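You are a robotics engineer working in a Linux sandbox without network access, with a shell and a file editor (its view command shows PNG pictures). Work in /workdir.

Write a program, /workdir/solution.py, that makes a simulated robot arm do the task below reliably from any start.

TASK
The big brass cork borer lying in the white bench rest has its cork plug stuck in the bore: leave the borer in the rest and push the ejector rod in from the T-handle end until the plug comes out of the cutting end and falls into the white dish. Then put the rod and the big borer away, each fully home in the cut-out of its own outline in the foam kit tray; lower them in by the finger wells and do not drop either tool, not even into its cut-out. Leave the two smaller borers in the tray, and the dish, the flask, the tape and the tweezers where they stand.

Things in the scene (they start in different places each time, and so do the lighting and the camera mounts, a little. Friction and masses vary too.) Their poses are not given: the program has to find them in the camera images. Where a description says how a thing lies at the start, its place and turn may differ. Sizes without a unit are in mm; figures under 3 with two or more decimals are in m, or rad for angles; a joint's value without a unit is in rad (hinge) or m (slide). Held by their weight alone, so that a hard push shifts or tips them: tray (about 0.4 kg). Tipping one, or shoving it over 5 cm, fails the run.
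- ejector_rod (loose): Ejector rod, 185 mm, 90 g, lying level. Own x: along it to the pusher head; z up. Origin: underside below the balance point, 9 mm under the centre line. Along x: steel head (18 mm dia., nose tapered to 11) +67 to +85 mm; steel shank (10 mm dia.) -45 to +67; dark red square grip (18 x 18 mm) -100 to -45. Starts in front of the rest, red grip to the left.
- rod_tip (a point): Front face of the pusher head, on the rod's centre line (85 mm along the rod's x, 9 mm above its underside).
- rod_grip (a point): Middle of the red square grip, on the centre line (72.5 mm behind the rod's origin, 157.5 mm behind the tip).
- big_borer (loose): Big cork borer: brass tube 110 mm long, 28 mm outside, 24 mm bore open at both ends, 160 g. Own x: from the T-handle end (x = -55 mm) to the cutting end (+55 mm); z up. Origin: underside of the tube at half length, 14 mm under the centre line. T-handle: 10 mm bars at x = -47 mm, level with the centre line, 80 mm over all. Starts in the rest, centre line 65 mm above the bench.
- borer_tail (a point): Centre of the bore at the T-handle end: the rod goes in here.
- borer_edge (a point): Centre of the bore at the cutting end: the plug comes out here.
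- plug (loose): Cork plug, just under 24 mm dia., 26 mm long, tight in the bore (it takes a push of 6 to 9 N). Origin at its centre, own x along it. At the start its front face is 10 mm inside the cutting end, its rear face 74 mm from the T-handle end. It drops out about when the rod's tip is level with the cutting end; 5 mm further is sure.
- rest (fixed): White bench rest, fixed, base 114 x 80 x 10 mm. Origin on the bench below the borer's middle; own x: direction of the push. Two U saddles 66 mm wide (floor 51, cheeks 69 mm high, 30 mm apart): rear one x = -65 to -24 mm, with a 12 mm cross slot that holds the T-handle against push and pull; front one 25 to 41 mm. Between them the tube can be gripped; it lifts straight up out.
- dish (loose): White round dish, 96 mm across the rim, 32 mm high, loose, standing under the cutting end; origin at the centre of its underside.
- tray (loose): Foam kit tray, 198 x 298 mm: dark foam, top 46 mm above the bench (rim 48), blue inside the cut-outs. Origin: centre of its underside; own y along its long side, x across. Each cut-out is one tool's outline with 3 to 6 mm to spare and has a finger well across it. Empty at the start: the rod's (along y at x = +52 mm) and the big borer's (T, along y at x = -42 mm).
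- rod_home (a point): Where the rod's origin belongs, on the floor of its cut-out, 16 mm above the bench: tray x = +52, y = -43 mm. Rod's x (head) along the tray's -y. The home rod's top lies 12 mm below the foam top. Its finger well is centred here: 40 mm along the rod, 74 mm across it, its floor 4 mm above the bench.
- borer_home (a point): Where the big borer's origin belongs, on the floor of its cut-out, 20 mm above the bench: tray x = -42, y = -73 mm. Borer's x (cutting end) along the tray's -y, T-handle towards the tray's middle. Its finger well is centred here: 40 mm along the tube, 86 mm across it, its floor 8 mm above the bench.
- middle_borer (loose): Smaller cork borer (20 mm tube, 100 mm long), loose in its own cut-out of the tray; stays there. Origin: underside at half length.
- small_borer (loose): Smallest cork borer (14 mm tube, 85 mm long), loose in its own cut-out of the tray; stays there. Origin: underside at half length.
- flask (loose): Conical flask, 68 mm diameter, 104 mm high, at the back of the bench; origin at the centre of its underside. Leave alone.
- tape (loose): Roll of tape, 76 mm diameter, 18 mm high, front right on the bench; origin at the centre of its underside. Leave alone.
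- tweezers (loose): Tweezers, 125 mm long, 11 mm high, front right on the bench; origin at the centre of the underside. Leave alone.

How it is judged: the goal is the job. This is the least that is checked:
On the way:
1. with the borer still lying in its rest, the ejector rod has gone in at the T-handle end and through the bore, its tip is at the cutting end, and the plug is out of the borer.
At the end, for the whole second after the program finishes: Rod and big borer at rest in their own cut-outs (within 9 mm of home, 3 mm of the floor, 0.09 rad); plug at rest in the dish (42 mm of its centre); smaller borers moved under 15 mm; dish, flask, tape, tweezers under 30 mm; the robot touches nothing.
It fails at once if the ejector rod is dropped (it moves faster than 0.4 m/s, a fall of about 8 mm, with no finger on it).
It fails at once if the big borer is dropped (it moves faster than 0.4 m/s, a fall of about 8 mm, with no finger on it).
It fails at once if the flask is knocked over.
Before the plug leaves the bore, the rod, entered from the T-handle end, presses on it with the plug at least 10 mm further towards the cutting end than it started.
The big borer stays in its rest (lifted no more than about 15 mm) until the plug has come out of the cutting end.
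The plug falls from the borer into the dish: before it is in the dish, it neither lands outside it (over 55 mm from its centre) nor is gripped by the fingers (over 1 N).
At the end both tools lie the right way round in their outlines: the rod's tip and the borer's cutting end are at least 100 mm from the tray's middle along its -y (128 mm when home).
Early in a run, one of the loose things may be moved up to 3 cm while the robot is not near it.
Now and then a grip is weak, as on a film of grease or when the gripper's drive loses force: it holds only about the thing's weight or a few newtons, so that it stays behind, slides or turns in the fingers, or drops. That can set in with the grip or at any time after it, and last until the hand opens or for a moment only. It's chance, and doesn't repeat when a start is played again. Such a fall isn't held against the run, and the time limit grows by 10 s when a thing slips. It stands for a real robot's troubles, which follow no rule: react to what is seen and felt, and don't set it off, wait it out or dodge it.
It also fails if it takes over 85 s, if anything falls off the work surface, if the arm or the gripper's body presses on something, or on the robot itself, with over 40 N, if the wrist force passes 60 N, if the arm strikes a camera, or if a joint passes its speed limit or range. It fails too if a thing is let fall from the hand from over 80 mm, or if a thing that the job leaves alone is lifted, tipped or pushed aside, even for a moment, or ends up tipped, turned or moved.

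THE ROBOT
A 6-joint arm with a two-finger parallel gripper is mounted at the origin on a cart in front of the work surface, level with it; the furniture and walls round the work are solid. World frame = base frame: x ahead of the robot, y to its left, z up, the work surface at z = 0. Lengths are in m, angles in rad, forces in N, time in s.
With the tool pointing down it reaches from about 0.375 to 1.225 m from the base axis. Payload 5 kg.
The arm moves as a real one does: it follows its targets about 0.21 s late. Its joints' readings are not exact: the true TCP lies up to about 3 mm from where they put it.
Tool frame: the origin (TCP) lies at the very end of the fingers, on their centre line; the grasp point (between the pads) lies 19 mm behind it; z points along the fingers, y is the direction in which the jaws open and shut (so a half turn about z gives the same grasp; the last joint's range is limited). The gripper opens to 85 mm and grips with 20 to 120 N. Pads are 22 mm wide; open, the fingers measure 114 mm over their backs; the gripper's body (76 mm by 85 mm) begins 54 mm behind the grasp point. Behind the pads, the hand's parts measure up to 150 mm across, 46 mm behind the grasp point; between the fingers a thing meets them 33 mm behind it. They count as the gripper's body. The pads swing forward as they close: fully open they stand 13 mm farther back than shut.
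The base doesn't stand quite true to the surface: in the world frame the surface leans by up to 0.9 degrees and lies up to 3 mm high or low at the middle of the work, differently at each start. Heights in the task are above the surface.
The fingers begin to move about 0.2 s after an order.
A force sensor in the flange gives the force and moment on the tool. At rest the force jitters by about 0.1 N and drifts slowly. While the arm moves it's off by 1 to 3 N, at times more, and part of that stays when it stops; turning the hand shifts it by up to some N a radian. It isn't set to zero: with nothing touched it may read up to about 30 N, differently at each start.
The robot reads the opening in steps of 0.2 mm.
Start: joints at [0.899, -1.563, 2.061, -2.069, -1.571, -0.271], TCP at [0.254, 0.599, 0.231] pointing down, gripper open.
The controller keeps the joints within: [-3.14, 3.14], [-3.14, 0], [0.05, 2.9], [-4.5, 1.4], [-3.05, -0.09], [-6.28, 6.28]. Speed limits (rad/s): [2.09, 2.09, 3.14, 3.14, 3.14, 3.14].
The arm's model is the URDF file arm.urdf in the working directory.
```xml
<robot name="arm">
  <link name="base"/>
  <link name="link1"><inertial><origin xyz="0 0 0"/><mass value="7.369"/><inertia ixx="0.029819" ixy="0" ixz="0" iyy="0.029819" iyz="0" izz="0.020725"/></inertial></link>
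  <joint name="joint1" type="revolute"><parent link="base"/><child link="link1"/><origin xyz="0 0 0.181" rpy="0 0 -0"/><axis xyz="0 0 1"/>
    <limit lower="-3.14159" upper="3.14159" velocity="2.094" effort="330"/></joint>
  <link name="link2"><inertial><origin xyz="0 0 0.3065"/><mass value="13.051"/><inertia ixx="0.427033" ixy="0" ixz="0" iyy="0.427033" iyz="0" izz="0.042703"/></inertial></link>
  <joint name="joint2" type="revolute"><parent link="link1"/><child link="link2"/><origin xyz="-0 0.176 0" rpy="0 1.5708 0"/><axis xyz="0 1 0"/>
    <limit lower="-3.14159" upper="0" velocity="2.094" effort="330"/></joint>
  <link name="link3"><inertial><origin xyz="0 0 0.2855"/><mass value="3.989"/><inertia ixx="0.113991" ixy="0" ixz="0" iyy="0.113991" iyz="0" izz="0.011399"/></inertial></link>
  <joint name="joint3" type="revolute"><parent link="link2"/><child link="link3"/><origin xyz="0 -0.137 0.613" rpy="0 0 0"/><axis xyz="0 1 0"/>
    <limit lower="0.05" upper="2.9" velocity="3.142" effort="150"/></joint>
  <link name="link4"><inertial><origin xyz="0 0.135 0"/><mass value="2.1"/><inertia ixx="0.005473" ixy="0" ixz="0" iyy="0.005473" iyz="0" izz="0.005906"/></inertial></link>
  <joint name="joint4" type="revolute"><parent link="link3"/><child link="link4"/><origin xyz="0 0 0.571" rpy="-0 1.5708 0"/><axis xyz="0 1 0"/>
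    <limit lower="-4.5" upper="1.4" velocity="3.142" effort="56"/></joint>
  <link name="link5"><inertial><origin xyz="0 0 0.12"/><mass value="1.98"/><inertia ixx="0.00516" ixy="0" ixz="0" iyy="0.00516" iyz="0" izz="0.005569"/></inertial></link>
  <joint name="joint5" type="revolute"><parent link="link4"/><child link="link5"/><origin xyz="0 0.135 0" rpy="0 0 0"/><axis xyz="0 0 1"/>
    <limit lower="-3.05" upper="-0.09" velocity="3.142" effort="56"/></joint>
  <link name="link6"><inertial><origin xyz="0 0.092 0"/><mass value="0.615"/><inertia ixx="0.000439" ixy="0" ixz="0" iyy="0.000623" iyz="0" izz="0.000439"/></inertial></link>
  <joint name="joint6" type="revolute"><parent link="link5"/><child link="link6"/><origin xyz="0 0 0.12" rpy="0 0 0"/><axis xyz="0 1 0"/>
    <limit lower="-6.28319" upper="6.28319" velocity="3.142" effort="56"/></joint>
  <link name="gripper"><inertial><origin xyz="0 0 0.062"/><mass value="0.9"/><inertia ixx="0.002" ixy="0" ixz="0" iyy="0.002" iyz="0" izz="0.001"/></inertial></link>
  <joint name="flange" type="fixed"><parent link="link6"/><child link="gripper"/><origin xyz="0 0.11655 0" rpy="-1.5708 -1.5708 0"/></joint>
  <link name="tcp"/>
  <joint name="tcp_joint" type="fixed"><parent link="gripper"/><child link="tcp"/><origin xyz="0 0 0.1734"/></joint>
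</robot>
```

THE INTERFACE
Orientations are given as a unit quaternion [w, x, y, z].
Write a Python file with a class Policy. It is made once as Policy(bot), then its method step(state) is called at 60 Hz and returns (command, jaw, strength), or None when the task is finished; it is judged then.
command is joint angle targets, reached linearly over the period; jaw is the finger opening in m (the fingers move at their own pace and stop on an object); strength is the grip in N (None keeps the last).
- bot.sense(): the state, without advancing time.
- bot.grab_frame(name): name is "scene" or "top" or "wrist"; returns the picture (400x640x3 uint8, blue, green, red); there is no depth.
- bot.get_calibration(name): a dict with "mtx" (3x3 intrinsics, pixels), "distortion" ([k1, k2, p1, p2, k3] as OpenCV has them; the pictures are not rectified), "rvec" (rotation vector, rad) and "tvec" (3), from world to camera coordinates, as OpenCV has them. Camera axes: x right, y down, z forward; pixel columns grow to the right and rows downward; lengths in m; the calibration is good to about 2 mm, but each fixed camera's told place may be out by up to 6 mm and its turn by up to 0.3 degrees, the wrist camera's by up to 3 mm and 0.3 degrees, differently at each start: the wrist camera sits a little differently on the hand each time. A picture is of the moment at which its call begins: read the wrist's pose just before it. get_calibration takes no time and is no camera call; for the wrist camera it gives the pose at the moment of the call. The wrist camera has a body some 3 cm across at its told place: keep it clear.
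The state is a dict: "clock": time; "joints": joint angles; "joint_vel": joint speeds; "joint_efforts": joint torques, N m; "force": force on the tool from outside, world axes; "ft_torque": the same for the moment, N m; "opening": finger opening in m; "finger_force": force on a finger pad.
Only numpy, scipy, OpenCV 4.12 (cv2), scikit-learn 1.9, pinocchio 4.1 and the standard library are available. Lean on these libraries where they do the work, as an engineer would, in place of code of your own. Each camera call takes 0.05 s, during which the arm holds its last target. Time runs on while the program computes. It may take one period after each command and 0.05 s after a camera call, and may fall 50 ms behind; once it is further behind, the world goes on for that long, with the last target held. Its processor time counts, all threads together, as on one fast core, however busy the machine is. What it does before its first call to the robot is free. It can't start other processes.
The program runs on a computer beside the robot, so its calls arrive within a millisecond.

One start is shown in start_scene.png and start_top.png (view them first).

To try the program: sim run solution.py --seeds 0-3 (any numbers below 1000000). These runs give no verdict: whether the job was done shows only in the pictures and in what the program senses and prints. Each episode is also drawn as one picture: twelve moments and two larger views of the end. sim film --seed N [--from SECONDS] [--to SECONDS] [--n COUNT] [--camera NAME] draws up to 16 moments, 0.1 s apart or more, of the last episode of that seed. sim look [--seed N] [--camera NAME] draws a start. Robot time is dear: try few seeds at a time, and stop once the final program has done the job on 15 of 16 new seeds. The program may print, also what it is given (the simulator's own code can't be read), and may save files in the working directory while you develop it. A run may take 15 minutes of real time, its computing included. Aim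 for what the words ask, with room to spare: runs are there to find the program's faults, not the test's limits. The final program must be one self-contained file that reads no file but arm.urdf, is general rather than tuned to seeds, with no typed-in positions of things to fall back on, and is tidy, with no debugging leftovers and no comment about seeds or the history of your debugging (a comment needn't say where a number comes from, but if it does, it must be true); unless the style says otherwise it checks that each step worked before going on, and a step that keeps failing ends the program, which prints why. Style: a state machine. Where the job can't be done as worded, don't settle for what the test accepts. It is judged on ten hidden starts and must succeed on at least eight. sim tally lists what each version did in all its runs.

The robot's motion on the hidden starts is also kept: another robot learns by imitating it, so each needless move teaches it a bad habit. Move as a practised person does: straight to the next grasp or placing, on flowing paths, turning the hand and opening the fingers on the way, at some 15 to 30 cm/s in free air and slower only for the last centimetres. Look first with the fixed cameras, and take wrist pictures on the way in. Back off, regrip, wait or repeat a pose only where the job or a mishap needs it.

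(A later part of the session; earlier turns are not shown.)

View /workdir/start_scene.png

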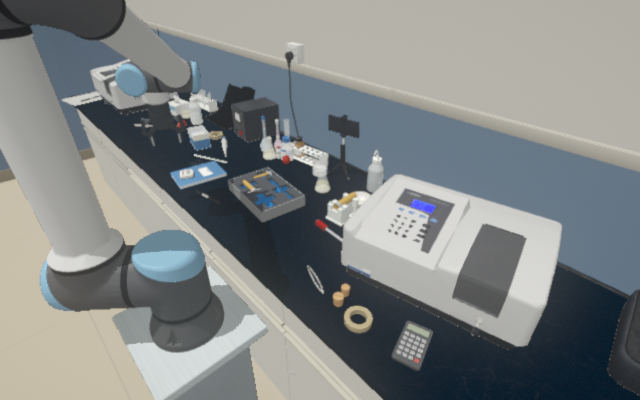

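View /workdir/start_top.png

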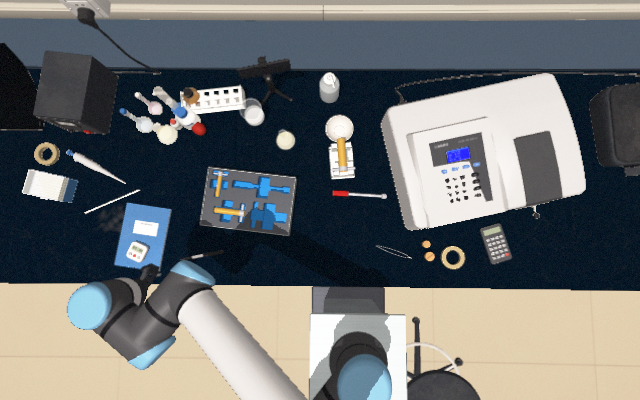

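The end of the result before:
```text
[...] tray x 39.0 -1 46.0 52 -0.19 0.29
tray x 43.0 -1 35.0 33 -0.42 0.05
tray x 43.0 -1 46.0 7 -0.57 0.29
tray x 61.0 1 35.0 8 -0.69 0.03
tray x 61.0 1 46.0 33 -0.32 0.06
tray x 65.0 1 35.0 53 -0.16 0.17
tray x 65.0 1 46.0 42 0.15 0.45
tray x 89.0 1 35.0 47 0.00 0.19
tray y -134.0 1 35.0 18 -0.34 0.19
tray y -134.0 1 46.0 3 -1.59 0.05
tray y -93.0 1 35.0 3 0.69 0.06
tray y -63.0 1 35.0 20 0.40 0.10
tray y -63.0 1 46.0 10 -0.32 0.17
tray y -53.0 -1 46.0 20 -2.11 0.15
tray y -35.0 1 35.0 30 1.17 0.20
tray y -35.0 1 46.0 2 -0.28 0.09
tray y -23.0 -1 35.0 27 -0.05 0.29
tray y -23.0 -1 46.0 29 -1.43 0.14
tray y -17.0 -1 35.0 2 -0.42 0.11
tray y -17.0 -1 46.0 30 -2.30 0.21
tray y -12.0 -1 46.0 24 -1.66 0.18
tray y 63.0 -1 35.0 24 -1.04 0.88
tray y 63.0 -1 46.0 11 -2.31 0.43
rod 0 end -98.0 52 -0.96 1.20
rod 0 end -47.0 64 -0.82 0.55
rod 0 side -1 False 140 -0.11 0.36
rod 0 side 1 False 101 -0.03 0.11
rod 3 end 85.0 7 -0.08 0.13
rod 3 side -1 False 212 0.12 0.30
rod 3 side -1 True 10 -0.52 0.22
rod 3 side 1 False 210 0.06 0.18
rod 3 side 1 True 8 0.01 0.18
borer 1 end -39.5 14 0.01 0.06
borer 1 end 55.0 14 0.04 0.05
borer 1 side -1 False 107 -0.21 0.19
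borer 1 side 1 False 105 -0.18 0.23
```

```bash
cd /workdir; cat > /tmp/c.py <<'E'
exec(open('/tmp/b.py').read().split('s=run(')[0])
from scipy.optimize import least_squares
s=run(range(4,22),True,False)
def key(p,r):
    if p is TRAY:
        if abs(r[4])>.5:
            c=52 if r[0]>10 else -42; return ('hw',c,abs(r[0]-c))
        if r[1] in(-63,-23):return('well',)
        if r[1] in(-93,-53):return('well2',)
        return ('y',r[1],r[0]>10)
    if p is None: return None
    return (p.name,int(r[6]),'side',r[0]>68) if abs(r[3])>.9 else (p.name,int(r[6]),'end',r[0])
x0=s.mean.copy();sd=np.r_[[1.5e-3]*3,[.003]*3,.003,.008,.008,[1,1,1,2e-4,.001]*3]
mean0=x0.copy();mean0[:9]=0;mean0[[12,13,17,18,22,23]]=0,0,0,0,.051,0
for rep in range(2):
  obs=[];keys={}
  for i in [1]+list(range(4,22)):
    v=V[i]
    for p in ((TRAY,ROD,BORER) if i>1 else (None,)):
        T=inverse(s.camera(v))@(s.pose(p) if p else v.hand)
        E=p.edges(inverse(T)[:3,3]/MM) if p else pad_edges(0)
        e,n,o=find_edges(v,E,T,7 if p is TRAY else 4,None if p else 330)
        if len(e)<15:continue
        m=v.project(apply(T,e[:,:3]*MM))+n*o[:,None]
        k=np.array([keys.setdefault(key(p,r),len(keys)) for r in e])
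        obs.append((v,p,e,n,m,k))
  K=len(keys)
  def f(z,pads=1):
    x=z[:24];d=z[24:24+K].copy();d[keys[None]]=0;out=[(x-mean0)/sd*.3,z[24:24+K]*.05]
    for v,p,e,n,m,k in obs:
        if p is None and not pads: continue
        P=e[:,:3].copy();P[:,0]+=e[:,4]*d[k];P[:,1]-=e[:,3]*d[k]
        if p is TRAY:P[:,2]+=(P[:,2]==p1.BLUE_TOP)*z[-1]
        T=inverse(s.camera(v,x))@(s.pose(p,x) if p else v.hand)
        out.append(np.sum((v.project(apply(T,P*MM))-m)*n,1))
    return np.concatenate(out)
  for pads in (0,1):
    r=least_squares(f,np.r_[x0,np.zeros(K+1)],loss='cauchy',f_scale=.5,x_scale='jac',args=(pads,))
    s.mean=r.x[:24];print(s.mean*1e3,np.median(abs(r.fun)),apply(s.bench(),[(.42,.25,0),(.62,.17,0),(.45,-.03,0)])[:,2]*1e3,s.pose(BORER)[:3,3]*1e3,'blue',r.x[-1])
for k,j in keys.items():print(k,round(r.x[24+j],2))
E
python /tmp/c.py | sed 's/np.float64//g'
```

```text
[-1.78 -1.8   0.26 -1.69  1.66  2.62  1.76  4.28 -5.42] [0.21 0.23 0.26 1.09 0.97 1.13 0.34 1.11 2.48] touch 2.57 1.75 0.30: [1.21 1.96 0.18] [635.3   33.82  52.48]
[   -1.42    -0.74     0.51     2.53     2.04     2.92     3.56     6.47     6.16   552.32   419.4    -31.24    -0.24     0.16   528.31   120.56 -1657.69     0.18     0.48   634.41    34.      81.9     51.03     0.08] 0.10365779450473238 [4.74 2.99 2.75] [634.72  33.67  53.05] blue -0.5137786847085029
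[   -1.66    -0.91     0.6      1.97     2.86     2.82     3.37     6.45     6.47   552.32   419.44   -30.94    -0.13    -0.01   528.47   121.43 -1657.31     0.36    -0.18   634.48    34.04    82.48    50.96     0.03] 0.11046073178848857 [4.6  2.79 2.6 ] [634.8   33.71  52.77] blue -0.5513512197358917
[   -1.45    -0.69     0.52     2.74     2.17     2.87     3.52     6.08     6.51   552.3    419.39   -31.02    -0.12     0.05   528.25   119.71 -1657.61     0.2      0.21   634.4     33.98    81.53    50.97     0.01] 0.10183210340107818 [4.73 2.95 2.84] [634.73  33.67  52.99] blue -0.48246107410206435
[   -1.68    -0.91     0.6      1.97     2.96     2.76     3.37     6.2      6.7    552.31   419.43   -30.73    -0.05    -0.12   528.31   119.59 -1657.24     0.36    -0.35   634.47    34.02    82.14    50.88    -0.03] 0.10400106925024977 [4.62 2.79 2.69] [634.81  33.71  52.73] blue -0.5459810228952439
None 0.0
('hw', 52, (13.0)) -0.02
('y', (63.0), np.True_) -1.05
('hw', 52, (9.0)) -0.5
('hw', 52, (37.0)) -0.04
('well',) -0.03
('y', (-12.0), np.False_) -0.11
('y', (-35.0), np.False_) -0.51
('hw', -42, (45.0)) -1.07
('y', (-17.0), np.False_) -0.63
('hw', -42, (17.5)) -0.01
('well2',) -0.14
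('hw', -42, (43.0)) 0.95
('y', (-134.0), np.True_) -1.09
('rod', 0, 'end', (-98.0)) -1.11
('rod', 0, 'side', np.False_) -0.03
('rod', 0, 'end', (-47.0)) -1.17
('rod', 3, 'side', np.False_) 0.05
('rod', 3, 'side', np.True_) -0.2
('borer', 1, 'end', (-39.5)) 0.04
('borer', 1, 'side', np.False_) -0.15
('borer', 1, 'end', (55.0)) -0.09
```

```bash
cd /workdir; python - <<'E'
s=open('dev/p1.py').read()
def rep(a,b):
    global s
    assert a in s,a
    s=s.replace(a,b)
rep("line((-47, -5, 18), (-47, 5, 18), RED, 1.5)","line((-48.1, -5, 18), (-48.1, 5, 18), RED, 1.5)")
rep("line((-98, 5, 18), (-98, -5, 18), RED, 1.5)","line((-96.9, 5, 18), (-96.9, -5, 18), RED, 1.5)")
rep("(39, 65, -2, 63), (43, 61, -112, 2), (39, 65, -134, -108)","(39, 65, -2, 62), (43.5, 60.5, -112, 2), (39, 65, -133, -108)")
rep("(-87, 3, -35, -17)","(-86, 2, -34.5, -17.5)")
rep("46.0, 35.0","46.0, 34.5")
rep("x, inner, outer, tip, root = PADS","x, inner, outer, tip, root = 10.5, 44.6, 49.8, -17.7, -49")
rep("PADS = [10.5, 44.6, 49.8, -17.7, -49]\n","")
rep("from dataclasses import dataclass\nfrom enum import Enum, auto\n","from collections import Counter, deque\nfrom dataclasses import dataclass\nfrom enum import Enum, auto\nfrom functools import lru_cache\n")
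a=s.index("@dataclass(frozen=True, eq=False)");b=s.index("# ------------------------------------------------------------------ vision")
s=s[:a]+'''@dataclass(frozen=True, eq=False)
class Part:
    name: str
    edges: Callable        # eye position -> edges, in the part's own frame
    patches: dict          # channel -> weight and rectangles of that colour, from above
    patch_height: float
    radius: float          # of a circle about the origin that holds the patches


ROD = Part("rod", rod_edges,
           {RED: (0.5, [(-100, -45, -9, 9)]),
            STEEL: (0.5, [(-45, 67, -5, 5), (67, 85, -9, 9)])}, 11, 115)
BORER = Part("borer", borer_edges,
             {BRASS: (0.8, [(-39.5, 55, -14, 14)]),
              STEEL: (0.2, [(-52, -42, -40, 40)])}, 15, 80)
TRAY = Part("tray", tray_edges, {BLUE: (1.0, CUT_OUTS)}, 41, 165)


'''+s[b:]
a=s.index("def template(");b=s.index("def find_edges")
s=s[:a]+'''@lru_cache(maxsize=None)
def template(part, channel, angle, cell):
    """Weights that reward a colour on the part's patches and punish it round them.

    Returns them cropped, with the crop's row and column in the part's square.
    """
    weight, rectangles = part.patches[channel]
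    half = int(part.radius * MM / cell)
    inside = np.zeros((2 * half + 1,) * 2, np.uint8)
    turn = frame(turn=(0, 0, angle))[:2, :2] * MM / cell
    for x0, x1, y0, y1 in rectangles:
        corners = np.array([(x0, y0), (x1, y0), (x1, y1), (x0, y1)]) @ turn.T + half
        cv2.fillConvexPoly(inside, np.round(corners * 16).astype(np.int32), 1, shift=4)
    size = 2 * round(0.008 / cell) + 1
    grown = cv2.dilate(inside, np.ones((size, size), np.uint8))
    band = grown - inside
    weights = np.float32(weight * (inside / inside.sum() - band / band.sum()))
    column, row, width, height = cv2.boundingRect(grown)
    return weights[row:row + height, column:column + width].copy(), row, column


def match(view, camera, part, guess, reach, turn, cell, ignore=None):
    """Slide and turn a part's colour patches about a guessed pose to fit a picture.

    Returns the score (1 is perfect; what is out of sight counts as 0) and the
    best pose. `ignore` marks world points to leave out.
    """
    half, free = int(part.radius * MM / cell), int(reach / cell)
    points = grid(guess @ frame((0, 0, part.patch_height * MM)), half + free, cell)
    pixels = view.project(apply(inverse(camera).astype(np.float32), points))
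    plan, valid = view.sample(pixels), view.shows(pixels)
    if ignore is not None:
        valid &= ~ignore(points)
    masks = {channel: np.float32((colour_mask(plan, channel, cell) - 0.5) * valid)
             for channel in part.patches}
    step = 2.5 * cell / (part.radius * MM)
    best_score, best_pose = -1.0, guess
    for angle in step * np.arange(-round(turn / step), round(turn / step) + 1):
        scores = 0
        for channel, mask in masks.items():
            weights, row, column = template(part, channel, angle, cell)
            window = mask[row:row + weights.shape[0] + 2 * free,
                          column:column + weights.shape[1] + 2 * free]
            scores = scores + cv2.matchTemplate(window, weights, cv2.TM_CCORR)
        _, score, _, (column, row) = cv2.minMaxLoc(scores)
        if score > best_score:
            shift = ((column - free) * cell, (row - free) * cell, 0)
            best_score, best_pose = score, guess @ frame(shift, (0, 0, angle))
    return best_score, best_pose


def search(view, camera, part, guess, reach, turn, ignore=None):
    """A coarse match over a wide area, then a fine one."""
    _, rough = match(view, camera, part, guess, reach, turn, 4 * MM, ignore)
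    return match(view, camera, part, rough, 8 * MM, 0.08, 1.5 * MM, ignore)


'''+s[b:]
a=s.index("    def plan(self");b=s.index("def colour_mask")
s=s[:a].rstrip()+'''


def grid(plane, half_cells, cell):
    """A square of world points on the xy plane of a pose; columns run along x."""
    steps = np.arange(-half_cells, half_cells + 1) * cell
    return np.float32(plane[:3, 3] + steps[None, :, None] * plane[:3, 0]
                      + steps[:, None, None] * plane[:3, 1])


'''+s[b:]
rep('''        plane = plane * (1 + self.k1 * np.sum(plane ** 2, axis=-1, keepdims=True))
''','''        plane = plane * (1 + self.k1 * (plane[..., :1] ** 2 + plane[..., 1:] ** 2))
''')
rep('''        self.last_row = image.shape[0] - 4 if hand is None else self.FINGER_ROW
''','''        self.last_row = image.shape[0] - 4 if hand is None else self.FINGER_ROW
        self.hidden_columns = (0, 0)
''')
rep('''    def shows(self, pixels, last_row=None):
        u, v = pixels[..., 0], pixels[..., 1]
        return (u > 4) & (u < self.image.shape[1] - 5) & (v > 4) & (v < (last_row or self.last_row))
''','''    def shows(self, pixels, last_row=None):
        u, v = pixels[..., 0], pixels[..., 1]
        left, right = self.hidden_columns
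        return ((u > 4) & (u < self.image.shape[1] - 5) & ((u < left) | (u > right))
                & (v > 4) & (v < (last_row or self.last_row)))

    def hide_held_tool(self):
        """Leave out the strip of the picture that a held tool covers."""
        sides = apply(inverse(self.camera) @ self.hand, [(0.06, -0.02, -0.01), (0.06, 0.02, -0.01)])
        self.hidden_columns = self.project(sides)[:, 0]
''')
rep("reaches=(8, 4, 3)","reaches=(11, 5, 3)")
rep("self.mean, self.covariance, (12, 5, 3), last_row=330)","self.mean, self.covariance, last_row=330)")
s+='''
    def in_sight(self, view, part):
        pose = inverse(self.camera(view)) @ self.pose(part)
        edges = part.edges(inverse(pose)[:3, 3] / MM)
        return view.shows(view.project(apply(pose, edges[:, :3] * MM))).sum() >= 25

    def sure(self, part):
        """Whether the part's place is known well enough to work on it."""
        slot = self.SLOTS[part]
        return np.linalg.eigvalsh(self.covariance[slot, slot][:2, :2])[-1] < (1.6 * MM) ** 2

    def track(self, view, part):
        """Refine a part, after catching up with it if it is not where it was thought."""
        if not self.in_sight(view, part):
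            return
        believed = self.pose(part)
        score, pose = match(view, self.camera(view), part, believed, 45 * MM, 0.12, 3 * MM)
        if score > GOOD_MATCH and (np.linalg.norm((pose - believed)[:2, 3]) > 5 * MM
                                   or part in self.rough):
            self.put(part, pose, level=self.level[part])
        if part not in self.rough:
            self.refine(view, part)
'''
rep('''        self.middle = np.zeros(3)
''','''        self.middle = np.zeros(3)      # the point about which the bench leans
        self.rough = set()             # parts too vaguely placed for an edge fit
        self.level = {}                # whether each part is known to lie flat
''')
rep('''        self.covariance[slot, slot] = np.diag(np.square([spread, spread, 0.06, *upright]))
''','''        self.covariance[slot, slot] = np.diag(np.square([spread, spread, 0.06, *upright]))
        self.level[part] = level
        self.rough.discard(part)
''')
rep("class View:","GOOD_MATCH = 0.45\n\n\nclass View:")
open('dev/p1.py','w').write(s)
E
cat > dev/p2.py <<'E'


# ------------------------------------------------------------------ motion

class Arm:
    """Kinematics of the tool centre point."""

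    def __init__(self):
        self.model = pin.buildModelFromUrdf("arm.urdf")
        self.data = self.model.createData()
        self.tcp = self.model.getFrameId("tcp")

    def forward(self, joints):
        pin.framesForwardKinematics(self.model, self.data, np.asarray(joints))
        return self.data.oMf[self.tcp].homogeneous.copy()

    def solve(self, pose, joints):
        for _ in range(6):
            now = self.forward(joints)
            error = np.concatenate([pose[:3, 3] - now[:3, 3], pin.log3(pose[:3, :3] @ now[:3, :3].T)])
            if np.abs(error).max() < 1e-5:
                break
            jacobian = pin.computeFrameJacobian(self.model, self.data, joints, self.tcp,
                                                pin.LOCAL_WORLD_ALIGNED)
            joints = joints + np.linalg.solve(jacobian, error)
        return np.clip(joints, self.model.lowerPositionLimit, self.model.upperPositionLimit)


def to_pose(point):
    """Hand pose from x, y, z, heading and the tilts about the world's x and y."""
    return frame(point[:3], (point[4], point[5], 0)) @ frame(turn=(0, 0, point[3])) @ DOWN


def to_point(pose, near_heading):
    axis = np.cross([0, 0, -1], pose[:3, 2])
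    tilt = axis / np.sinc(np.arccos(min(-pose[2, 2], 1.0)) / np.pi)
    turn = near_heading + wrap(heading(frame(turn=-tilt) @ pose) - near_heading)
    return np.array([*pose[:3, 3], turn if abs(turn) < 4.5 else wrap(turn), *tilt[:2]])


@dataclass
class Stroke:
    """A move that speeds up and slows down smoothly, each over `ramp` seconds.

    The point `pivot` ahead of the fingers goes straight while the hand turns.
    """

    start: float
    cruise: float
    ramp: float
    source: np.ndarray
    target: np.ndarray
    pivot: float

    @property
    def end(self):
        return self.start + self.cruise + self.ramp

    def ramp_distance(self, time):
        share = min(max(time / self.ramp, 0.0), 1.0)
        return self.ramp * share ** 3 * (1 - share / 2) + max(time - self.ramp, 0.0)

    def offset(self, time):
        time -= self.start
        share = (self.ramp_distance(time) - self.ramp_distance(time - self.cruise)) / self.cruise
        offset = share * (self.target - self.source)
        if self.pivot:
            turns = np.array([self.source[3], self.target[3], self.source[3] + offset[3]])
            offset[:2] += self.pivot * np.array([np.cos(turns), np.sin(turns)]) @ [1 - share, share, -1]
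        return offset


class Path:
    """The hand's planned motion: a resting point plus overlapping strokes."""

    TURN_RATE = 1.4

    def __init__(self, point):
        self.base = self.goal = point
        self.strokes = []

    def add(self, now, pose, speed, ramp, pivot=0.0):
        """Append a stroke from the last goal to a new one; returns when it ends."""
        while self.strokes and self.strokes[0].end < now:
            self.base = self.base + self.strokes.pop(0).offset(now)
        target = to_point(pose, self.goal[3])
        change = target - self.goal
        length = max(np.linalg.norm(change[:3]), abs(change[3]) * pivot)
        cruise = max(length / speed, np.linalg.norm(change[3:]) / self.TURN_RATE, 0.1)
        self.strokes.append(Stroke(now, cruise, ramp, self.goal, target, pivot))
        self.goal = target
        return self.strokes[-1].end

    def at(self, time):
        return self.base + sum(stroke.offset(time) for stroke in self.strokes)

    @property
    def end(self):
        return max((stroke.end for stroke in self.strokes), default=0.0)


# --------------------------------------------------------------------- job

FAST, BRISK, GENTLE, CAREFUL, TOUCH = 0.28, 0.15, 0.08, 0.04, 0.007     # m/s
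RAMP = 0.3
SERVO_LEAD = 0.12          # the targets run this far ahead to offset the arm's lag
CARRY_HEIGHT = 0.10        # of the fingertips: clears the borer in its rest
LOOK_HEIGHT = 0.20

ROD_TIP, ROD_AXIS = 0.085, 0.009
BORER_TAIL, BORER_AXIS, BORER_IN_REST = -0.055, 0.014, 0.051
REST_REAR, REST_HALF_WIDTH, REST_TOP = -0.065, 0.033, 0.069
TRAY_HALF_SIZE = np.array([0.099, 0.149])
KNUCKLE_ROOM = 0.059       # the hand needs this much to each side at the rest's height
# Depths of the rod's tip in the bore.
STAND_OFF, ENTERED, NEAR_PLUG, THROUGH = -0.024, 0.008, 0.066, 0.116
HOMES = {ROD: frame((0.052, -0.043, 0.016), (0, 0, -np.pi / 2)),
         BORER: frame((-0.042, -0.073, 0.020), (0, 0, -np.pi / 2))}


@dataclass(frozen=True)
class Grasp:
    tool: Part
    along: float           # where the pads sit on the tool's x axis
    axis: float            # height of the tool's centre line
    depth: float           # how far the fingertips reach below the centre line
    width: float
    opening: float
    strength: float

    @property
    def centre(self):
        return frame((self.along, 0, self.axis))

    def hand(self, roll=0.0):
        """The hand's pose in the tool's frame, rolled about the centre line."""
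        depth = self.depth - 0.02 * abs(roll)
        return self.centre @ frame(turn=(roll, 0, 0)) @ frame((0, 0, -depth)) @ DOWN


BY_GRIP = Grasp(ROD, -0.0725, ROD_AXIS, 0.0075, 0.018, 0.029, 90)
BY_SHANK = Grasp(ROD, 0.0, ROD_AXIS, 0.008, 0.010, 0.026, 40)
BY_TUBE = Grasp(BORER, -0.003, BORER_AXIS, 0.012, 0.028, 0.042, 45)


class State(Enum):
    SURVEY = auto()        # find everything with the top camera
    PICK = auto()          # take the tool that the job needs next
    PUSH = auto()          # drive the rod through the bore
    REGRIP = auto()        # let a slipped rod rest in the bore, to take it again
    WITHDRAW = auto()      # draw the rod out of the bore
    SET_DOWN = auto()      # lay the held tool down, to take it again
    STOW = auto()          # lower the held tool into its cut-out
    FIND = auto()          # look for a tool whose place is in doubt
    DONE = auto()


class Mishap(Exception):
    """A step went wrong in a way that can be put right."""


class Slip(Mishap):
    """The tool has moved in the fingers."""


class Bump(Mishap):
    """The hand or the tool ran into something."""


class Failure(Exception):
    """The job cannot go on."""


class Policy:
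    MAX_VISITS = 6         # to one state with one tool

    def __init__(self, bot):
        self.bot = bot
        self.arm = Arm()
        self.scene = Scene()
        self.routine = self.run()
        self.sensed = self.joints = self.path = None
        self.forces = deque(maxlen=6)
        self.jaw, self.strength = 0.085, BY_GRIP.strength
        self.ahead = 0.0               # extra lead that bridges a camera call
        self.next_picture = 0.0
        self.first_view = None         # the wrist picture at the start
        self.top_bias = np.zeros(3)    # from the top camera's places to the wrist's
        self.top_borer = None
        self.rest = None               # the borer's pose in its rest
        self.rod_start = None

        self.tool = ROD                # the tool being worked with
        self.grasp = None              # how it is held, if it is
        self.held = None               # its pose in the hand
        self.held_as_seen = None       # the same, as the camera saw it on closing
        self.picked_at = None          # the hand's pose on closing
        self.doubts = 0
        self.plug_out = False
        self.stowed = set()

    def step(self, state):
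        self.sensed = state
        self.forces.append(np.array(state["force"]))
        try:
            next(self.routine)
        except StopIteration:
            return None
        time = self.now + PERIOD + self.ahead
        point, later = self.path.at(time), self.path.at(time + 0.01)
        self.joints = self.arm.solve(to_pose(point + SERVO_LEAD * (later - point) / 0.01), self.joints)
        return self.joints, self.jaw, self.strength

    def run(self):
        """The state machine: each handler works its step and names the next state."""
        handlers = {State.SURVEY: self.survey, State.PICK: self.pick, State.PUSH: self.push,
                    State.REGRIP: self.regrip, State.WITHDRAW: self.withdraw,
                    State.SET_DOWN: self.set_down, State.STOW: self.stow, State.FIND: self.find}
        state, visits, trouble = State.SURVEY, Counter(), "none"
        try:
            while state is not State.DONE:
                visits[state, self.tool] += 1
                if visits[state, self.tool] > self.MAX_VISITS:
                    raise Failure(f"it keeps failing (last trouble: {trouble})")
                try:
                    state = yield from handlers[state]()
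                except Mishap as mishap:
                    trouble = str(mishap)
                    print(f"{self.now:.1f} s, {state.name}: {trouble}")
                    state = yield from self.recover(mishap)
            print(f"Done at {self.now:.1f} s: plug in the dish, rod and borer home.")
        except Failure as failure:
            print(f"Gave up in {state.name} with the {self.tool.name}: {failure}")

    # ---- states

    def survey(self):
        self.joints = np.array(self.sensed["joints"])
        self.path = Path(to_point(self.hand, 0.0))
        top = self.picture("top")
        middle = self.bench_point(top)
        tray = self.spot(top, TRAY, middle, 0.36, 0.7)
        rod = self.spot(top, ROD, middle @ frame(turn=(0, 0, -np.pi / 2)), 0.3, 1.0)
        self.top_borer = self.spot(top, BORER, raised(middle, BORER_IN_REST), 0.3, 0.7,
                                   ignore=lambda points: self.over_tray(points, tray))
        self.scene.middle[:2] = np.mean([tray, rod, self.top_borer], axis=0)[:2, 3]
        for part, pose in ((TRAY, tray), (ROD, rod), (BORER, self.top_borer)):
            self.scene.put(part, pose, spread=10 * MM)
            self.scene.rough.add(part)
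        self.first_view = self.picture("wrist")
        if not self.scene.calibrate(self.first_view):
            print("The finger pads were not seen: using the camera's mount as told.")
        yield
        return State.PICK

    def pick(self):
        in_bore = self.tool is ROD and self.rod_in_bore()
        if self.tool is BORER:
            grasp = BY_TUBE
        else:
            grasp = BY_SHANK if self.plug_out and not in_bore else BY_GRIP

        offset = (inverse(self.hand) @ self.grasp_pose(grasp))[:3, 3]
        if abs(offset[0]) < 0.1 and np.abs(offset[1:]).max() < 0.006:
            yield from self.slide_to(grasp)
        else:
            yield from self.reach_for(grasp)
        yield from self.close_on(grasp)

        if grasp is not BY_GRIP:
            return State.STOW
        return State.WITHDRAW if self.plug_out else State.PUSH

    def push(self):
        if not self.rod_in_bore():
            ready = self.hand_at_depth(STAND_OFF)
            lift = max(ready[2, 3] - self.goal[2, 3], 0.03)
            yield from self.move(raised(self.goal, lift), BRISK, look=self.watch_grip)
            yield from self.move(ready, FAST, pivot=ROD_TIP - BY_GRIP.along, ramp=0.4, overlap=0.3,
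                                 look=self.watch_grip)
        else:
            yield from self.move(self.hand_at_depth(self.depth() - 0.003), CAREFUL, overlap=0.1)
        for depth, speed, limit in ((ENTERED, CAREFUL, 10), (NEAR_PLUG, 0.11, 14)):
            if depth > self.depth() + 0.005:
                yield from self.move(self.hand_at_depth(depth), speed, limit=limit, look=self.watch_grip)

        for extra in (0.0, 0.002, 0.004):
            yield from self.move(lambda: self.hand_at_depth(THROUGH + extra), CAREFUL, overlap=0,
                                 limit=25, look=self.watch_grip, every=0.2)
            yield from self.settle()
            top = self.picture("top")
            if self.plug_in_dish(top):
                self.plug_out = True
                self.recheck_tray(top)
                return State.WITHDRAW
        raise Failure("the rod is through the bore, but no plug is seen in the dish")

    def regrip(self):
        """Lower the rod until it lies in the bore by itself, and let go."""
        depth = self.depth()
        head = 0.0025 if depth < ROD_TIP else -0.0025
        rise = (head + 0.0062) / (depth - 0.007)
        lying = (self.rest @ frame((BORER_TAIL + depth - 0.009, 0, BORER_AXIS + head), (0, -rise, 0))
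                 @ frame((0.007 - ROD_TIP, 0, -ROD_AXIS)))
        yield from self.move(lying @ inverse(self.held), CAREFUL, overlap=0)
        yield from self.release(lying)
        return State.PICK

    def withdraw(self):
        yield from self.move(self.hand_at_depth(STAND_OFF), BRISK, overlap=0.2, limit=20)
        return State.SET_DOWN

    def set_down(self):
        """Lay the tool back where it was taken if the hand is still there, else on the bench."""
        if np.linalg.norm((self.hand - self.picked_at)[:2, 3]) < 0.006:
            place = self.picked_at
        else:
            place = self.free_place() @ inverse(self.held)
            height = self.goal[2, 3]
            if self.grasp is not BY_GRIP and height < CARRY_HEIGHT:
                height = self.bench_height(self.goal) + CARRY_HEIGHT
                yield from self.move(raised(self.goal, height - self.goal[2, 3]), BRISK)
            pivot = ROD_TIP - BY_GRIP.along if self.grasp is BY_GRIP else 0.0
            yield from self.move(raised(place, height - place[2, 3]), FAST, pivot=pivot,
                                 ramp=0.4, overlap=0.3)
        yield from self.lower(place, 0.11)
        yield from self.release(place @ self.held)
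        return State.PICK

    def stow(self):
        def home(height=0.0):
            return raised(self.scene.pose(TRAY) @ HOMES[self.tool] @ inverse(self.held), height)

        def look(view):
            self.watch_grip(view)
            view.hide_held_tool()
            if self.scene.in_sight(view, TRAY):
                self.scene.refine(view, TRAY)

        self.scene.put(TRAY, self.scene.pose(TRAY), spread=3 * MM)
        carry = max(self.bench_height(self.goal) + CARRY_HEIGHT, self.goal[2, 3] + 0.03)
        yield from self.move(raised(self.goal, carry - self.goal[2, 3]),
                             0.22 if self.tool is ROD else 0.1, look=self.watch_grip)
        yield from self.move(lambda: home(carry - home()[2, 3]), FAST, ramp=0.4, overlap=0.35, look=look)
        yield from self.move(lambda: home(0.034), BRISK, look=look, every=0.2)
        if not self.scene.sure(TRAY):
            yield from self.find_tray()
            return State.STOW
        yield from self.lower(home(), GENTLE)
        yield from self.release(home() @ self.held)

        yield from self.move(raised(self.goal, carry + 0.01 - self.goal[2, 3]), 0.2, overlap=0.35)
        view = yield from self.glance()
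        if not self.lies_at_home(view):
            raise Mishap(f"the {self.tool.name} is not seated in its cut-out")
        self.stowed.add(self.tool)
        if self.tool is ROD:
            self.tool = BORER
            return State.PICK
        yield from self.move(self.goal, BRISK, overlap=0)
        return State.DONE

    def find(self):
        """Look down on where the tool was last; failing that, ask the top camera."""
        guess = self.scene.pose(self.tool)
        for _ in range(2):
            view = yield from self.hover_over(guess)
            if self.discover(view, guess, 0.15):
                return State.PICK
            yield from self.move(self.first_view.hand, FAST, overlap=0)
            top = self.picture("top")
            if not self.discover(top, guess, 0.35):
                break
            guess = self.scene.pose(self.tool)
        raise Failure("it is nowhere to be seen")

    def recover(self, mishap):
        """Stop, and choose the state that puts a mishap right."""
        if isinstance(mishap, Bump):
            back = self.hand - to_pose(self.path.at(self.now + 0.1))
            self.halt(self.hand)
            away = 0.006 * back[:3, 3] / max(np.linalg.norm(back[:3, 3]), 1e-6)
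            self.path.add(self.now, frame(away) @ self.goal, GENTLE, 0.1)
        else:
            self.halt(to_pose(self.path.at(self.now)))
        yield from self.wait(0.3)

        if self.grasp is not None and not self.tool_in_fingers():
            self.scene.put(self.tool, self.hand @ self.held)
            self.grasp = None
        if self.grasp is None:
            return State.FIND
        if isinstance(mishap, Slip):
            self.follow_slide(self.picture("wrist"))
        if self.grasp is not BY_GRIP or not self.rod_in_bore():
            return State.SET_DOWN
        if isinstance(mishap, Slip) and not self.plug_out and self.depth() > NEAR_PLUG:
            return State.REGRIP
        return State.WITHDRAW

    # ---- picking and placing

    def grasp_pose(self, grasp, height=0.0):
        """The hand's pose for a grasp, leaning away from the rest if that is too near."""
        tool, roll = self.scene.pose(grasp.tool), 0.0
        if grasp.tool is ROD and not self.rod_in_bore():
            gap = self.gap_to_rest(tool @ grasp.centre)
            roll = np.sign(gap) * np.clip((KNUCKLE_ROOM - abs(gap)) / REST_TOP, 0.0, 0.3)
        hand = tool @ grasp.hand(roll)
        return raised(hand, height + max(self.bench_height(hand) + 0.5 * MM - hand[2, 3], 0.0))

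    def gap_to_rest(self, pose):
        """Signed distance along the pose's y to the rear of the rest, where that is abreast."""
        rest = self.scene.pose(BORER) if self.rest is None else self.rest
        rear = np.linspace((REST_REAR, -REST_HALF_WIDTH, 0), (REST_REAR, REST_HALF_WIDTH, 0), 12)
        local = apply(inverse(pose) @ rest, rear)
        return min(local[np.abs(local[:, 0]) < 0.028, 1], key=abs, default=1.0)

    def reach_for(self, grasp):
        """Fly to a grasp from above, measuring the things in sight on the way."""
        first = self.rest is None
        parts = (ROD, BORER, TRAY) if first else (grasp.tool,)

        def look(view):
            for part in parts:
                self.scene.track(view, part)
                yield

        def overhead():
            return self.grasp_pose(grasp, 0.13 if first else 0.065)

        self.jaw = grasp.opening
        if first:
            tilt = self.tilt_to_see_borer(overhead())
            yield from self.move(lambda: overhead() @ tilt, FAST, ramp=0.45, overlap=0.45, look=look)
            if not self.scene.sure(BORER):
                view = yield from self.hover_over(self.scene.pose(BORER))
                yield from look(view)
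                if not self.scene.sure(BORER):
                    raise Failure("the wrist camera cannot measure the borer")
                yield from self.move(overhead, FAST, look=look)
        else:
            yield from self.move(overhead, FAST, ramp=0.4, overlap=0.35, look=look)
        yield from self.move(lambda: self.grasp_pose(grasp, 0.028), 0.18, look=look, every=0.25)

        if first:
            self.rest, self.rod_start = self.scene.pose(BORER), self.scene.pose(ROD)
            self.top_bias[:2] = (self.rest - self.top_borer)[:2, 3]
        if not self.scene.sure(grasp.tool):
            raise Mishap(f"the {grasp.tool.name} is not where it was expected")
        self.scene.flatten(grasp.tool)
        yield from self.move(self.grasp_pose(grasp), GENTLE, overlap=0, limit=12)

    def tilt_to_see_borer(self, overhead):
        """The least tilt of the hand that shows the borer in several pictures of the approach."""
        view, borer = self.first_view, self.scene.pose(BORER)
        mount = inverse(view.hand) @ view.camera
        ends = apply(borer, [(x, y, BORER_AXIS) for x in (-0.055, 0.055) for y in (-0.025, 0.025)])
        towards = (inverse(overhead) @ borer)[:2, 3]
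        axis = np.array([-towards[1], towards[0], 0]) / np.linalg.norm(towards)
        best_count, best = -1, None
        for angle in np.arange(0, 0.65, 0.1):
            trial, tilt = Path(self.path.goal), frame(turn=angle * axis)
            end = trial.add(0.0, overhead @ tilt, FAST, 0.45)
            count = sum(view.shows(view.project(apply(inverse(to_pose(trial.at(time)) @ mount), ends))).all()
                        for time in end - np.arange(0.3, 1.5, 0.1))
            if min(count, 5) > best_count:
                best_count, best = min(count, 5), tilt
        return best

    def slide_to(self, grasp):
        """Shift the open fingers along a tool that they have just let go of."""
        view = yield from self.glance()
        if not (self.scene.refine(view, grasp.tool) and self.scene.sure(grasp.tool)):
            raise Mishap(f"the {grasp.tool.name} does not lie where it was put")
        self.jaw = max(self.jaw, grasp.opening)
        yield from self.move(self.grasp_pose(grasp, 0.003), BRISK, overlap=0.25, limit=12)
        yield from self.move(self.grasp_pose(grasp), CAREFUL, ramp=0.2, overlap=0, limit=12)

    def close_on(self, grasp):
        self.jaw, self.strength = 0.0, grasp.strength
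        deadline = self.now + 1.0
        while self.sensed["finger_force"] < 0.7 * grasp.strength and self.now < deadline:
            yield
        if self.now >= deadline or abs(self.sensed["opening"] - grasp.width) > 0.005:
            self.jaw = grasp.opening
            yield from self.wait(0.45)
            raise Mishap(f"no firm grip on the {grasp.tool.name}")
        yield from self.wait(0.05)

        # The pads centre the tool and square it up; its place along and between them stays.
        self.grasp, self.picked_at, self.doubts = grasp, self.hand, 0
        lying = inverse(self.picked_at) @ self.scene.pose(grasp.tool) @ grasp.centre
        self.held = (frame((lying[0, 3], 0, lying[2, 3])) @ DOWN
                     @ frame(turn=(0, np.arcsin(lying[2, 0]), 0)) @ inverse(grasp.centre))
        self.held_as_seen = self.held
        change = self.shift_in_hand(self.picture("wrist"), (2 * MM, 1.5 * MM, 0.3 * MM, 0.003, 0.02))
        if change is not None:
            self.held_as_seen = self.shifted(self.held, change)
            self.held = self.shifted(self.held, change * [1, 0, 0, 0, 0])
        self.next_picture = self.now + 0.35

    def lower(self, pose, speed):
        """Lower the held tool until it is felt to touch down at about the given hand pose."""
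        yield from self.move(raised(pose, 2.5 * MM), speed, overlap=0.08, limit=16)
        end = self.path.add(self.now, raised(pose, -3.5 * MM), TOUCH, 0.1)
        free = np.mean(self.forces, axis=0)[2]
        while self.now < end:
            yield
            if self.sensed["force"][2] - free > 3.5:
                self.halt(self.hand)
                break

    def release(self, lying):
        """Open the fingers on a tool that now lies at the given pose."""
        self.jaw, self.grasp = self.grasp.opening, None
        self.scene.put(self.tool, lying, spread=3 * MM)
        deadline = self.now + 1.0
        while self.sensed["opening"] < self.jaw - 0.003:
            if self.now > deadline:
                raise Failure("the fingers do not open")
            yield

    def free_place(self):
        """Where the rod lay at first, swung about its tip to give the hand room."""
        tray = self.scene.pose(TRAY)
        for turn in np.arange(0, 1.0, 0.05):
            place = (self.rod_start @ frame((ROD_TIP, 0, 0), (0, 0, turn)) @ frame((-ROD_TIP, 0, 0)))
            gaps = [abs(self.gap_to_rest(place @ grasp.centre)) for grasp in (BY_GRIP, BY_SHANK)]
            rear_end = apply(place, [(-0.11, -0.015, 0), (-0.11, 0.015, 0)])
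            if min(gaps) > KNUCKLE_ROOM + 0.003 and not self.over_tray(rear_end, tray).any():
                break
        return raised(place, self.bench_height(place) - place[2, 3])

    def hand_at_depth(self, depth):
        """The hand's pose that has the rod on the bore's axis, its tip `depth` inside."""
        rod = self.rest @ frame((BORER_TAIL + depth - ROD_TIP, 0, BORER_AXIS - ROD_AXIS))
        return rod @ inverse(self.held)

    def tip_in_rest(self):
        rod = self.scene.pose(ROD) if self.grasp is None else self.hand @ self.held
        return apply(inverse(self.rest) @ rod, (ROD_TIP, 0, ROD_AXIS)) - (BORER_TAIL, 0, BORER_AXIS)

    def depth(self):
        return self.tip_in_rest()[0]

    def rod_in_bore(self):
        if self.rest is None:
            return False
        depth, *aside = self.tip_in_rest()
        return -0.018 < depth < 0.14 and np.linalg.norm(aside) < 0.014

    # ---- watching the held tool

    def tool_in_fingers(self):
        return self.sensed["opening"] > self.grasp.width - 0.006

    def shifted(self, held, change):
        """A pose in the hand after a shift (x, y, z, pitch, turn) about the grasp's centre."""
        centre = self.grasp.centre
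        return held @ centre @ frame(change[:3], (0, *change[3:])) @ inverse(centre)

    def shift_in_hand(self, view, spread, reach=14):
        """How the tool has shifted since the fingers closed; None if it is not seen there."""
        hand = inverse(self.scene.camera(view)) @ view.hand
        change, covariance, edges = fit_edges(
            view, self.tool.edges, lambda change: hand @ self.shifted(self.held_as_seen, change),
            np.zeros(5), np.diag(np.square(spread)), (reach, 6, 3))
        return change if len(edges) >= 14 and covariance[0, 0] < (1.5 * MM) ** 2 else None

    def watch_grip(self, view):
        change = self.shift_in_hand(view, (4 * MM, 0.2 * MM, 2 * MM, 0.04, 0.002))
        if change is not None:
            slide, _, sink, dip, _ = change
            if self.grasp is BY_GRIP:
                moved = abs(slide) > 2.5 * MM or abs(sink - dip * (ROD_TIP - BY_GRIP.along)) > 6 * MM
            else:
                moved = abs(slide) > 2.5 * MM or abs(sink) > 4 * MM or abs(dip) > 0.08
            if not moved:
                self.doubts = 0
                return
        self.doubts += 1
        self.next_picture = self.now + 0.05
        if self.doubts > 1:
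            raise Slip(f"the {self.tool.name} has moved in the fingers")

    def follow_slide(self, view):
        """Take up how far the tool has slid along its length, if that can be seen."""
        change = self.shift_in_hand(view, (15 * MM, 0.2 * MM, 1 * MM, 0.02, 0.002), reach=60)
        if change is not None:
            self.held = self.shifted(self.held, change * [1, 0, 0, 0, 0])

    # ---- looking

    def picture(self, camera):
        hand = self.hand if camera == "wrist" else None
        calibration = self.bot.get_calibration(camera)
        view = View(self.bot.grab_frame(camera), calibration, hand)
        self.sensed = self.bot.sense()
        return view

    def glance(self):
        """A wrist picture on the move; the target is led so that the arm does not falter."""
        self.ahead = 0.025
        yield
        self.ahead = 0.0
        return self.picture("wrist")

    @staticmethod
    def bench_point(view):
        """Where a fixed camera's axis meets the bench."""
        eye, axis = view.camera[:3, 3], view.camera[:3, 2]
        return frame(eye - axis * eye[2] / axis[2])

    @staticmethod
    def over_tray(points, tray):
        return np.all(np.abs(apply(inverse(tray), points)[..., :2]) < TRAY_HALF_SIZE, axis=-1)

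    def bench_height(self, pose):
        return apply(self.scene.bench(), (pose[0, 3], pose[1, 3], 0))[2]

    def spot(self, top, part, guess, reach, turn, ignore=None):
        score, pose = search(top, top.camera, part, guess, reach, turn, ignore)
        if score < GOOD_MATCH:
            raise Failure(f"the top camera does not show the {part.name}")
        return pose

    def true_top_camera(self, top):
        return frame(self.top_bias) @ top.camera

    def recheck_tray(self, top):
        """Follow the tray if it has been moved since it was measured."""
        believed = self.scene.pose(TRAY)
        score, pose = match(top, self.true_top_camera(top), TRAY, believed, 45 * MM, 0.1, 3 * MM)
        if score > GOOD_MATCH and np.linalg.norm((pose - believed)[:2, 3]) > 6 * MM:
            self.scene.put(TRAY, pose)

    def find_tray(self):
        """Rise with the held tool until the wrist camera shows enough of the tray to match it."""
        print(f"{self.now:.1f} s, STOW: the tray is not where it was expected")
        view = yield from self.hover_over(self.scene.pose(TRAY) @ frame((0, -0.05, 0), (0, 0, -np.pi / 2)))
        view.hide_held_tool()
        score, pose = search(view, self.scene.camera(view), TRAY, self.scene.pose(TRAY), 0.06, 0.3)
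        if score < 0.3:
            raise Failure("the tray is nowhere to be seen")
        self.scene.put(TRAY, pose)

    def plug_in_dish(self, top):
        """Whether there is cork inside the white dish, beyond the cutting end."""
        cell = 2 * MM
        points = grid(self.rest @ frame((0.09, 0, 0.018 - BORER_IN_REST)), 40, cell)
        plan = top.sample(top.project(apply(inverse(self.true_top_camera(top)), points)))
        cork = plan @ CHANNELS[BRASS] > 0.25 * (plan[..., 2] + 30)
        beyond = apply(inverse(self.rest), points)[..., 0] > 0.068
        white = np.argwhere((plan.min(axis=-1) > 120) & beyond & ~cork)
        if len(white) < 100:
            return False
        dish = cv2.fillConvexPoly(np.zeros(cork.shape, np.uint8),
                                  cv2.convexHull(white[:, ::-1].astype(np.int32)), 1)
        return np.sum(cork & beyond & (dish > 0)) * cell ** 2 > 0.012 ** 2

    def lies_at_home(self, view):
        home = self.scene.pose(TRAY) @ HOMES[self.tool]
        camera = inverse(self.scene.camera(view))
        error, _, edges = fit_edges(
            view, self.tool.edges, lambda error: camera @ home @ frame(error[:3], (0, *error[3:])),
            np.zeros(5), np.diag(np.square([4 * MM, 4 * MM, 4 * MM, 0.05, 0.05])))
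        return len(edges) >= 25 and np.all(np.abs(error) < [8 * MM, 6 * MM, 5 * MM, 0.08, 0.08])

    def hover_over(self, pose):
        """Rise, bring a pose into the middle of the wrist picture and take one."""
        height = self.bench_height(pose) + LOOK_HEIGHT
        if self.goal[2, 3] < CARRY_HEIGHT:
            yield from self.move(raised(self.goal, 0.13 - self.goal[2, 3]), 0.2)
        above = frame((pose[0, 3], pose[1, 3], height), (0, 0, heading(pose))) @ frame((-0.03, 0, 0))
        yield from self.move(above @ DOWN, FAST, overlap=0)
        yield from self.settle()
        return self.picture("wrist")

    def discover(self, view, guess, reach):
        """Search a picture for the tool at each height at which it may have come to lie."""
        tray, tool = self.scene.pose(TRAY), self.tool
        camera = self.true_top_camera(view) if view.hand is None else self.scene.camera(view)

        def small_borers(points):
            return self.over_tray(points, tray) & (apply(inverse(tray), points)[..., 1] > 0.005)

        flat = self.scene.bench() @ frame((guess[0, 3], guess[1, 3], 0), (0, 0, heading(guess)))
        score, pose = max((search(view, camera, tool, raised(flat, height), reach, np.pi,
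                                  small_borers if tool is BORER else None)
                           for height in (0.0, 0.022, 0.048)), key=lambda found: found[0])
        if score < 0.4:
            return False
        self.scene.put(tool, pose, level=False)
        if view.hand is not None:
            self.scene.refine(view, tool)
        return True

    # ---- moving

    @property
    def now(self):
        return self.sensed["clock"]

    @property
    def hand(self):
        return self.arm.forward(self.sensed["joints"])

    @property
    def goal(self):
        return to_pose(self.path.goal)

    def halt(self, pose):
        self.path = Path(to_point(pose, self.path.goal[3]))

    def wait(self, seconds):
        end = self.now + seconds
        while self.now < end:
            yield

    def settle(self):
        yield from self.wait(self.path.end + 0.12 - self.now)

    def move(self, target, speed, ramp=RAMP, overlap=RAMP, pivot=0.0, limit=28.0, look=None, every=0.3):
        """Start a stroke and follow it until `overlap` seconds before its end.

        `target` is a hand pose, or a function giving one that is asked again
        after each picture. `look` gets a wrist picture `every` so many seconds
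        and may be a generator, to spread its work. A change of force above
        `limit`, or the loss of the held tool, raises a mishap.
        """
        aim = target if callable(target) else lambda: target
        end = self.path.add(self.now, aim(), speed, ramp, pivot)
        free = np.mean(self.forces, axis=0)
        while self.now < end - overlap - PERIOD:
            if look and self.now >= self.next_picture:
                self.next_picture = self.now + every
                view = yield from self.glance()
                yield from look(view) or ()
                if callable(target):
                    large = np.linalg.norm((aim() - self.goal)[:3, 3]) > 5 * MM
                    corrected = self.path.add(self.now, aim(), BRISK, 0.2)
                    end = max(end, corrected) if large else end
            yield
            if np.linalg.norm(self.sensed["force"] - free) > limit:
                raise Bump("ran into something")
            if self.grasp is not None and not self.tool_in_fingers():
                raise Mishap(f"the {self.tool.name} has left the fingers")
E
cat >> dev/p1.py <<'E'

    def flatten(self, part):
        """Take a part that is measured as nearly flat on the bench to be exactly so."""
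        slot = self.SLOTS[part]
        *_, height, dip = self.mean[slot]
        if not self.level[part] and height < 4 * MM and abs(dip) < 0.04:
            self.mean[slot][3:] = 0
E
cat dev/p1.py dev/p2.py > solution.py
cat > dev/dbg.py <<'E'
import sys,time,pickle,os;sys.path.insert(0,'/workdir')
import numpy as np, solution as S
np.set_printoptions(precision=2,suppress=True,linewidth=200)
class Policy(S.Policy):
    def __init__(s,bot):
        super().__init__(bot);s.log=[];s.pics=[];s.name=None;s.saved=0;s.slow=0
        for n in 'survey pick push regrip withdraw set_down stow find'.split():
            setattr(s,n,s.wrapped(n,getattr(s,n)))
    def wrapped(s,n,f):
        def g():
            print('%.2f'%s.now,n,s.tool.name,'sc',s.scene.mean[:9]*1e3 if n=='push' else '');s.cur=n;s.dump()
            return (yield from f())
        return g
    def dump(s):
        if s.name is None:s.name='/workdir/data/run_%d_%d'%(time.time(),os.getpid()*7919%100000+np.random.default_rng().integers(1000));print(s.name)
        with open(s.name,'ab') as f: pickle.dump((s.log,s.pics),f)
        s.log=[];s.pics=[]
    def picture(s,c):
        st=s.sensed;cal=s.bot.get_calibration(c);v=super().picture(c)
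        s.pics.append((c,st,cal,v.image,s.cur,s.scene.mean.copy(),s.scene.middle.copy(),s.held));s.dump();return v
    def shift_in_hand(s,*a,**k):
        r=super().shift_in_hand(*a,**k)
        if VERB or r is None:print('  %.2f inhand'%s.now,None if r is None else r*1e3)
        return r
    def lower(s,pose,speed):
        yield from super().lower(pose,speed);print('  touch dz %.2f'%((s.hand-pose)[2,3]*1e3))
    def close_on(s,g):
        print('  grasp',s.goal[:3,3]*1e3,s.path.goal[3:],'bench %.1f'%(s.bench_height(s.goal)*1e3))
        yield from super().close_on(g)
    def step(s,st):
        r=super().step(st)
        if r is None:s.dump()
        else:s.log.append((st,r[0],s.jaw,s.cur))
        return r
VERB=1
E
time sim run dev/dbg.py --seeds 0
```

```text
seed 0: stopped at 28.92 s: the force at the wrist passed 60 N (28.92 s, 0.17 s of it while the program computed)
  peaks (forces smoothed over 0.04 s; joint_speed as a share of its limit): {'wrist_N': 67.68, 'joint_speed': 0.67}
  printed:
    0.00 survey rod sc 
    /workdir/data/run_1799219377_17632
    0.19 pick rod sc 
      grasp [534.52 191.7    5.37] [-1.65  0.01  0.01] bench 3.9
      6.91 inhand [-0.21  0.14  0.07 -0.31  1.18]
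    6.91 push rod sc [-1.86 -0.72  0.1   2.91  2.86  0.88  3.68  5.64  5.71]
      7.33 inhand [ 0.13  0.04 -0.49 56.66  1.03]
      7.44 inhand [ 0.07  0.04 -0.63 56.44  0.93]
    7.4 s, PUSH: the rod has moved in the fingers
      7.79 inhand [ 0.44  0.07 -0.5  38.05  2.4 ]
    7.79 set_down rod sc 
      touch dz 5.94
    8.78 pick rod sc 
      grasp [535.48 192.13   5.44] [-1.65  0.01  0.01] bench 3.9
      9.71 inhand [-0.1   0.15  0.07 -0.3   0.21]
    9.71 push rod sc [-1.87 -0.72  0.1   2.93  2.91  0.9   3.71  5.54  5.71]
      10.12 inhand [0.05 0.   0.07 3.54 0.04]
      10.43 inhand [-0.01 -0.   -0.13  2.44  0.01]
      10.72 inhand [0.16 0.01 0.46 6.14 0.64]
      11.03 inhand [0.2  0.   0.46 3.58 1.09]
      11.33 inhand [0.36 0.03 0.97 4.77 1.14]
      11.63 inhand [0.33 0.05 1.14 4.64 0.98]
      11.95 inhand [0.3  0.06 1.04 3.5  1.04]
      12.27 inhand [0.3  0.06 1.04 3.21 1.11]
      12.57 inhand [0.33 0.06 1.07 2.6  1.1 ]
      12.87 inhand [0.24 0.04 0.71 3.48 0.91]
      13.07 inhand [-0.14 -0.02 -0.14  8.45  0.29]
      13.27 inhand [-0.2  -0.03 -0.33  7.51  0.15]
      13.47 inhand [-0.19 -0.02 -0.32  6.75  0.08]
      13.67 inhand [-0.17 -0.02 -0.27  3.1  -0.13]
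      13.87 inhand [-0.14 -0.02 -0.45 -2.03 -0.23]
      14.07 inhand [-0.16 -0.03 -0.26  2.83 -0.07]
      14.27 inhand [-0.17 -0.03 -0.28  3.11 -0.1 ]
    14.75 withdraw rod sc 
    15.77 set_down rod sc 
      touch dz 0.01
    18.57 pick rod sc 
      grasp [528.77 119.52   4.64] [-1.65  0.01  0.01] bench 3.6
      19.90 inhand [-0.18  0.08 -0.04  0.48  2.74]
    19.90 stow rod sc 
      20.32 inhand [ 0.09 -0.03 -0.24  9.6  -0.58]
      20.62 inhand [ 0.11 -0.02 -0.34  8.29 -0.56]
      20.92 inhand [ 0.06 -0.01 -0.37  6.52 -0.56]
      21.23 inhand [ 0.05 -0.02 -0.17  5.05 -0.01]
      21.53 inhand [ 0.11 -0.03 -0.52  7.94 -0.64]
    21.6 s, STOW: the tray is not where it was expected
    22.82 stow rod sc 
      22.88 inhand [ 0.09 -0.02 -0.42  8.71 -0.54]
      23.18 inhand [ 0.08 -0.01 -0.67  4.74 -0.8 ]
      23.50 inhand [ 1.88 -0.07 -0.07 26.75 -0.99]
      23.70 inhand [ 0.59 -0.03 -0.46  8.99 -0.37]
      23.90 inhand [ 2.27 -0.02 -0.72 10.24 -1.06]
      24.10 inhand [ 0.07 -0.01 -0.44  6.8  -0.34]
      24.30 inhand [ 0.06 -0.01 -0.48  8.5  -0.54]
      touch dz 0.96
    26.82 pick borer sc 
    28.9 s, PICK: ran into something
seed 0 drawn, picture: /workdir/pics/film_17_0.png
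1 run

real	2m25.418s
user	0m0.040s
sys	0m0.020s
```

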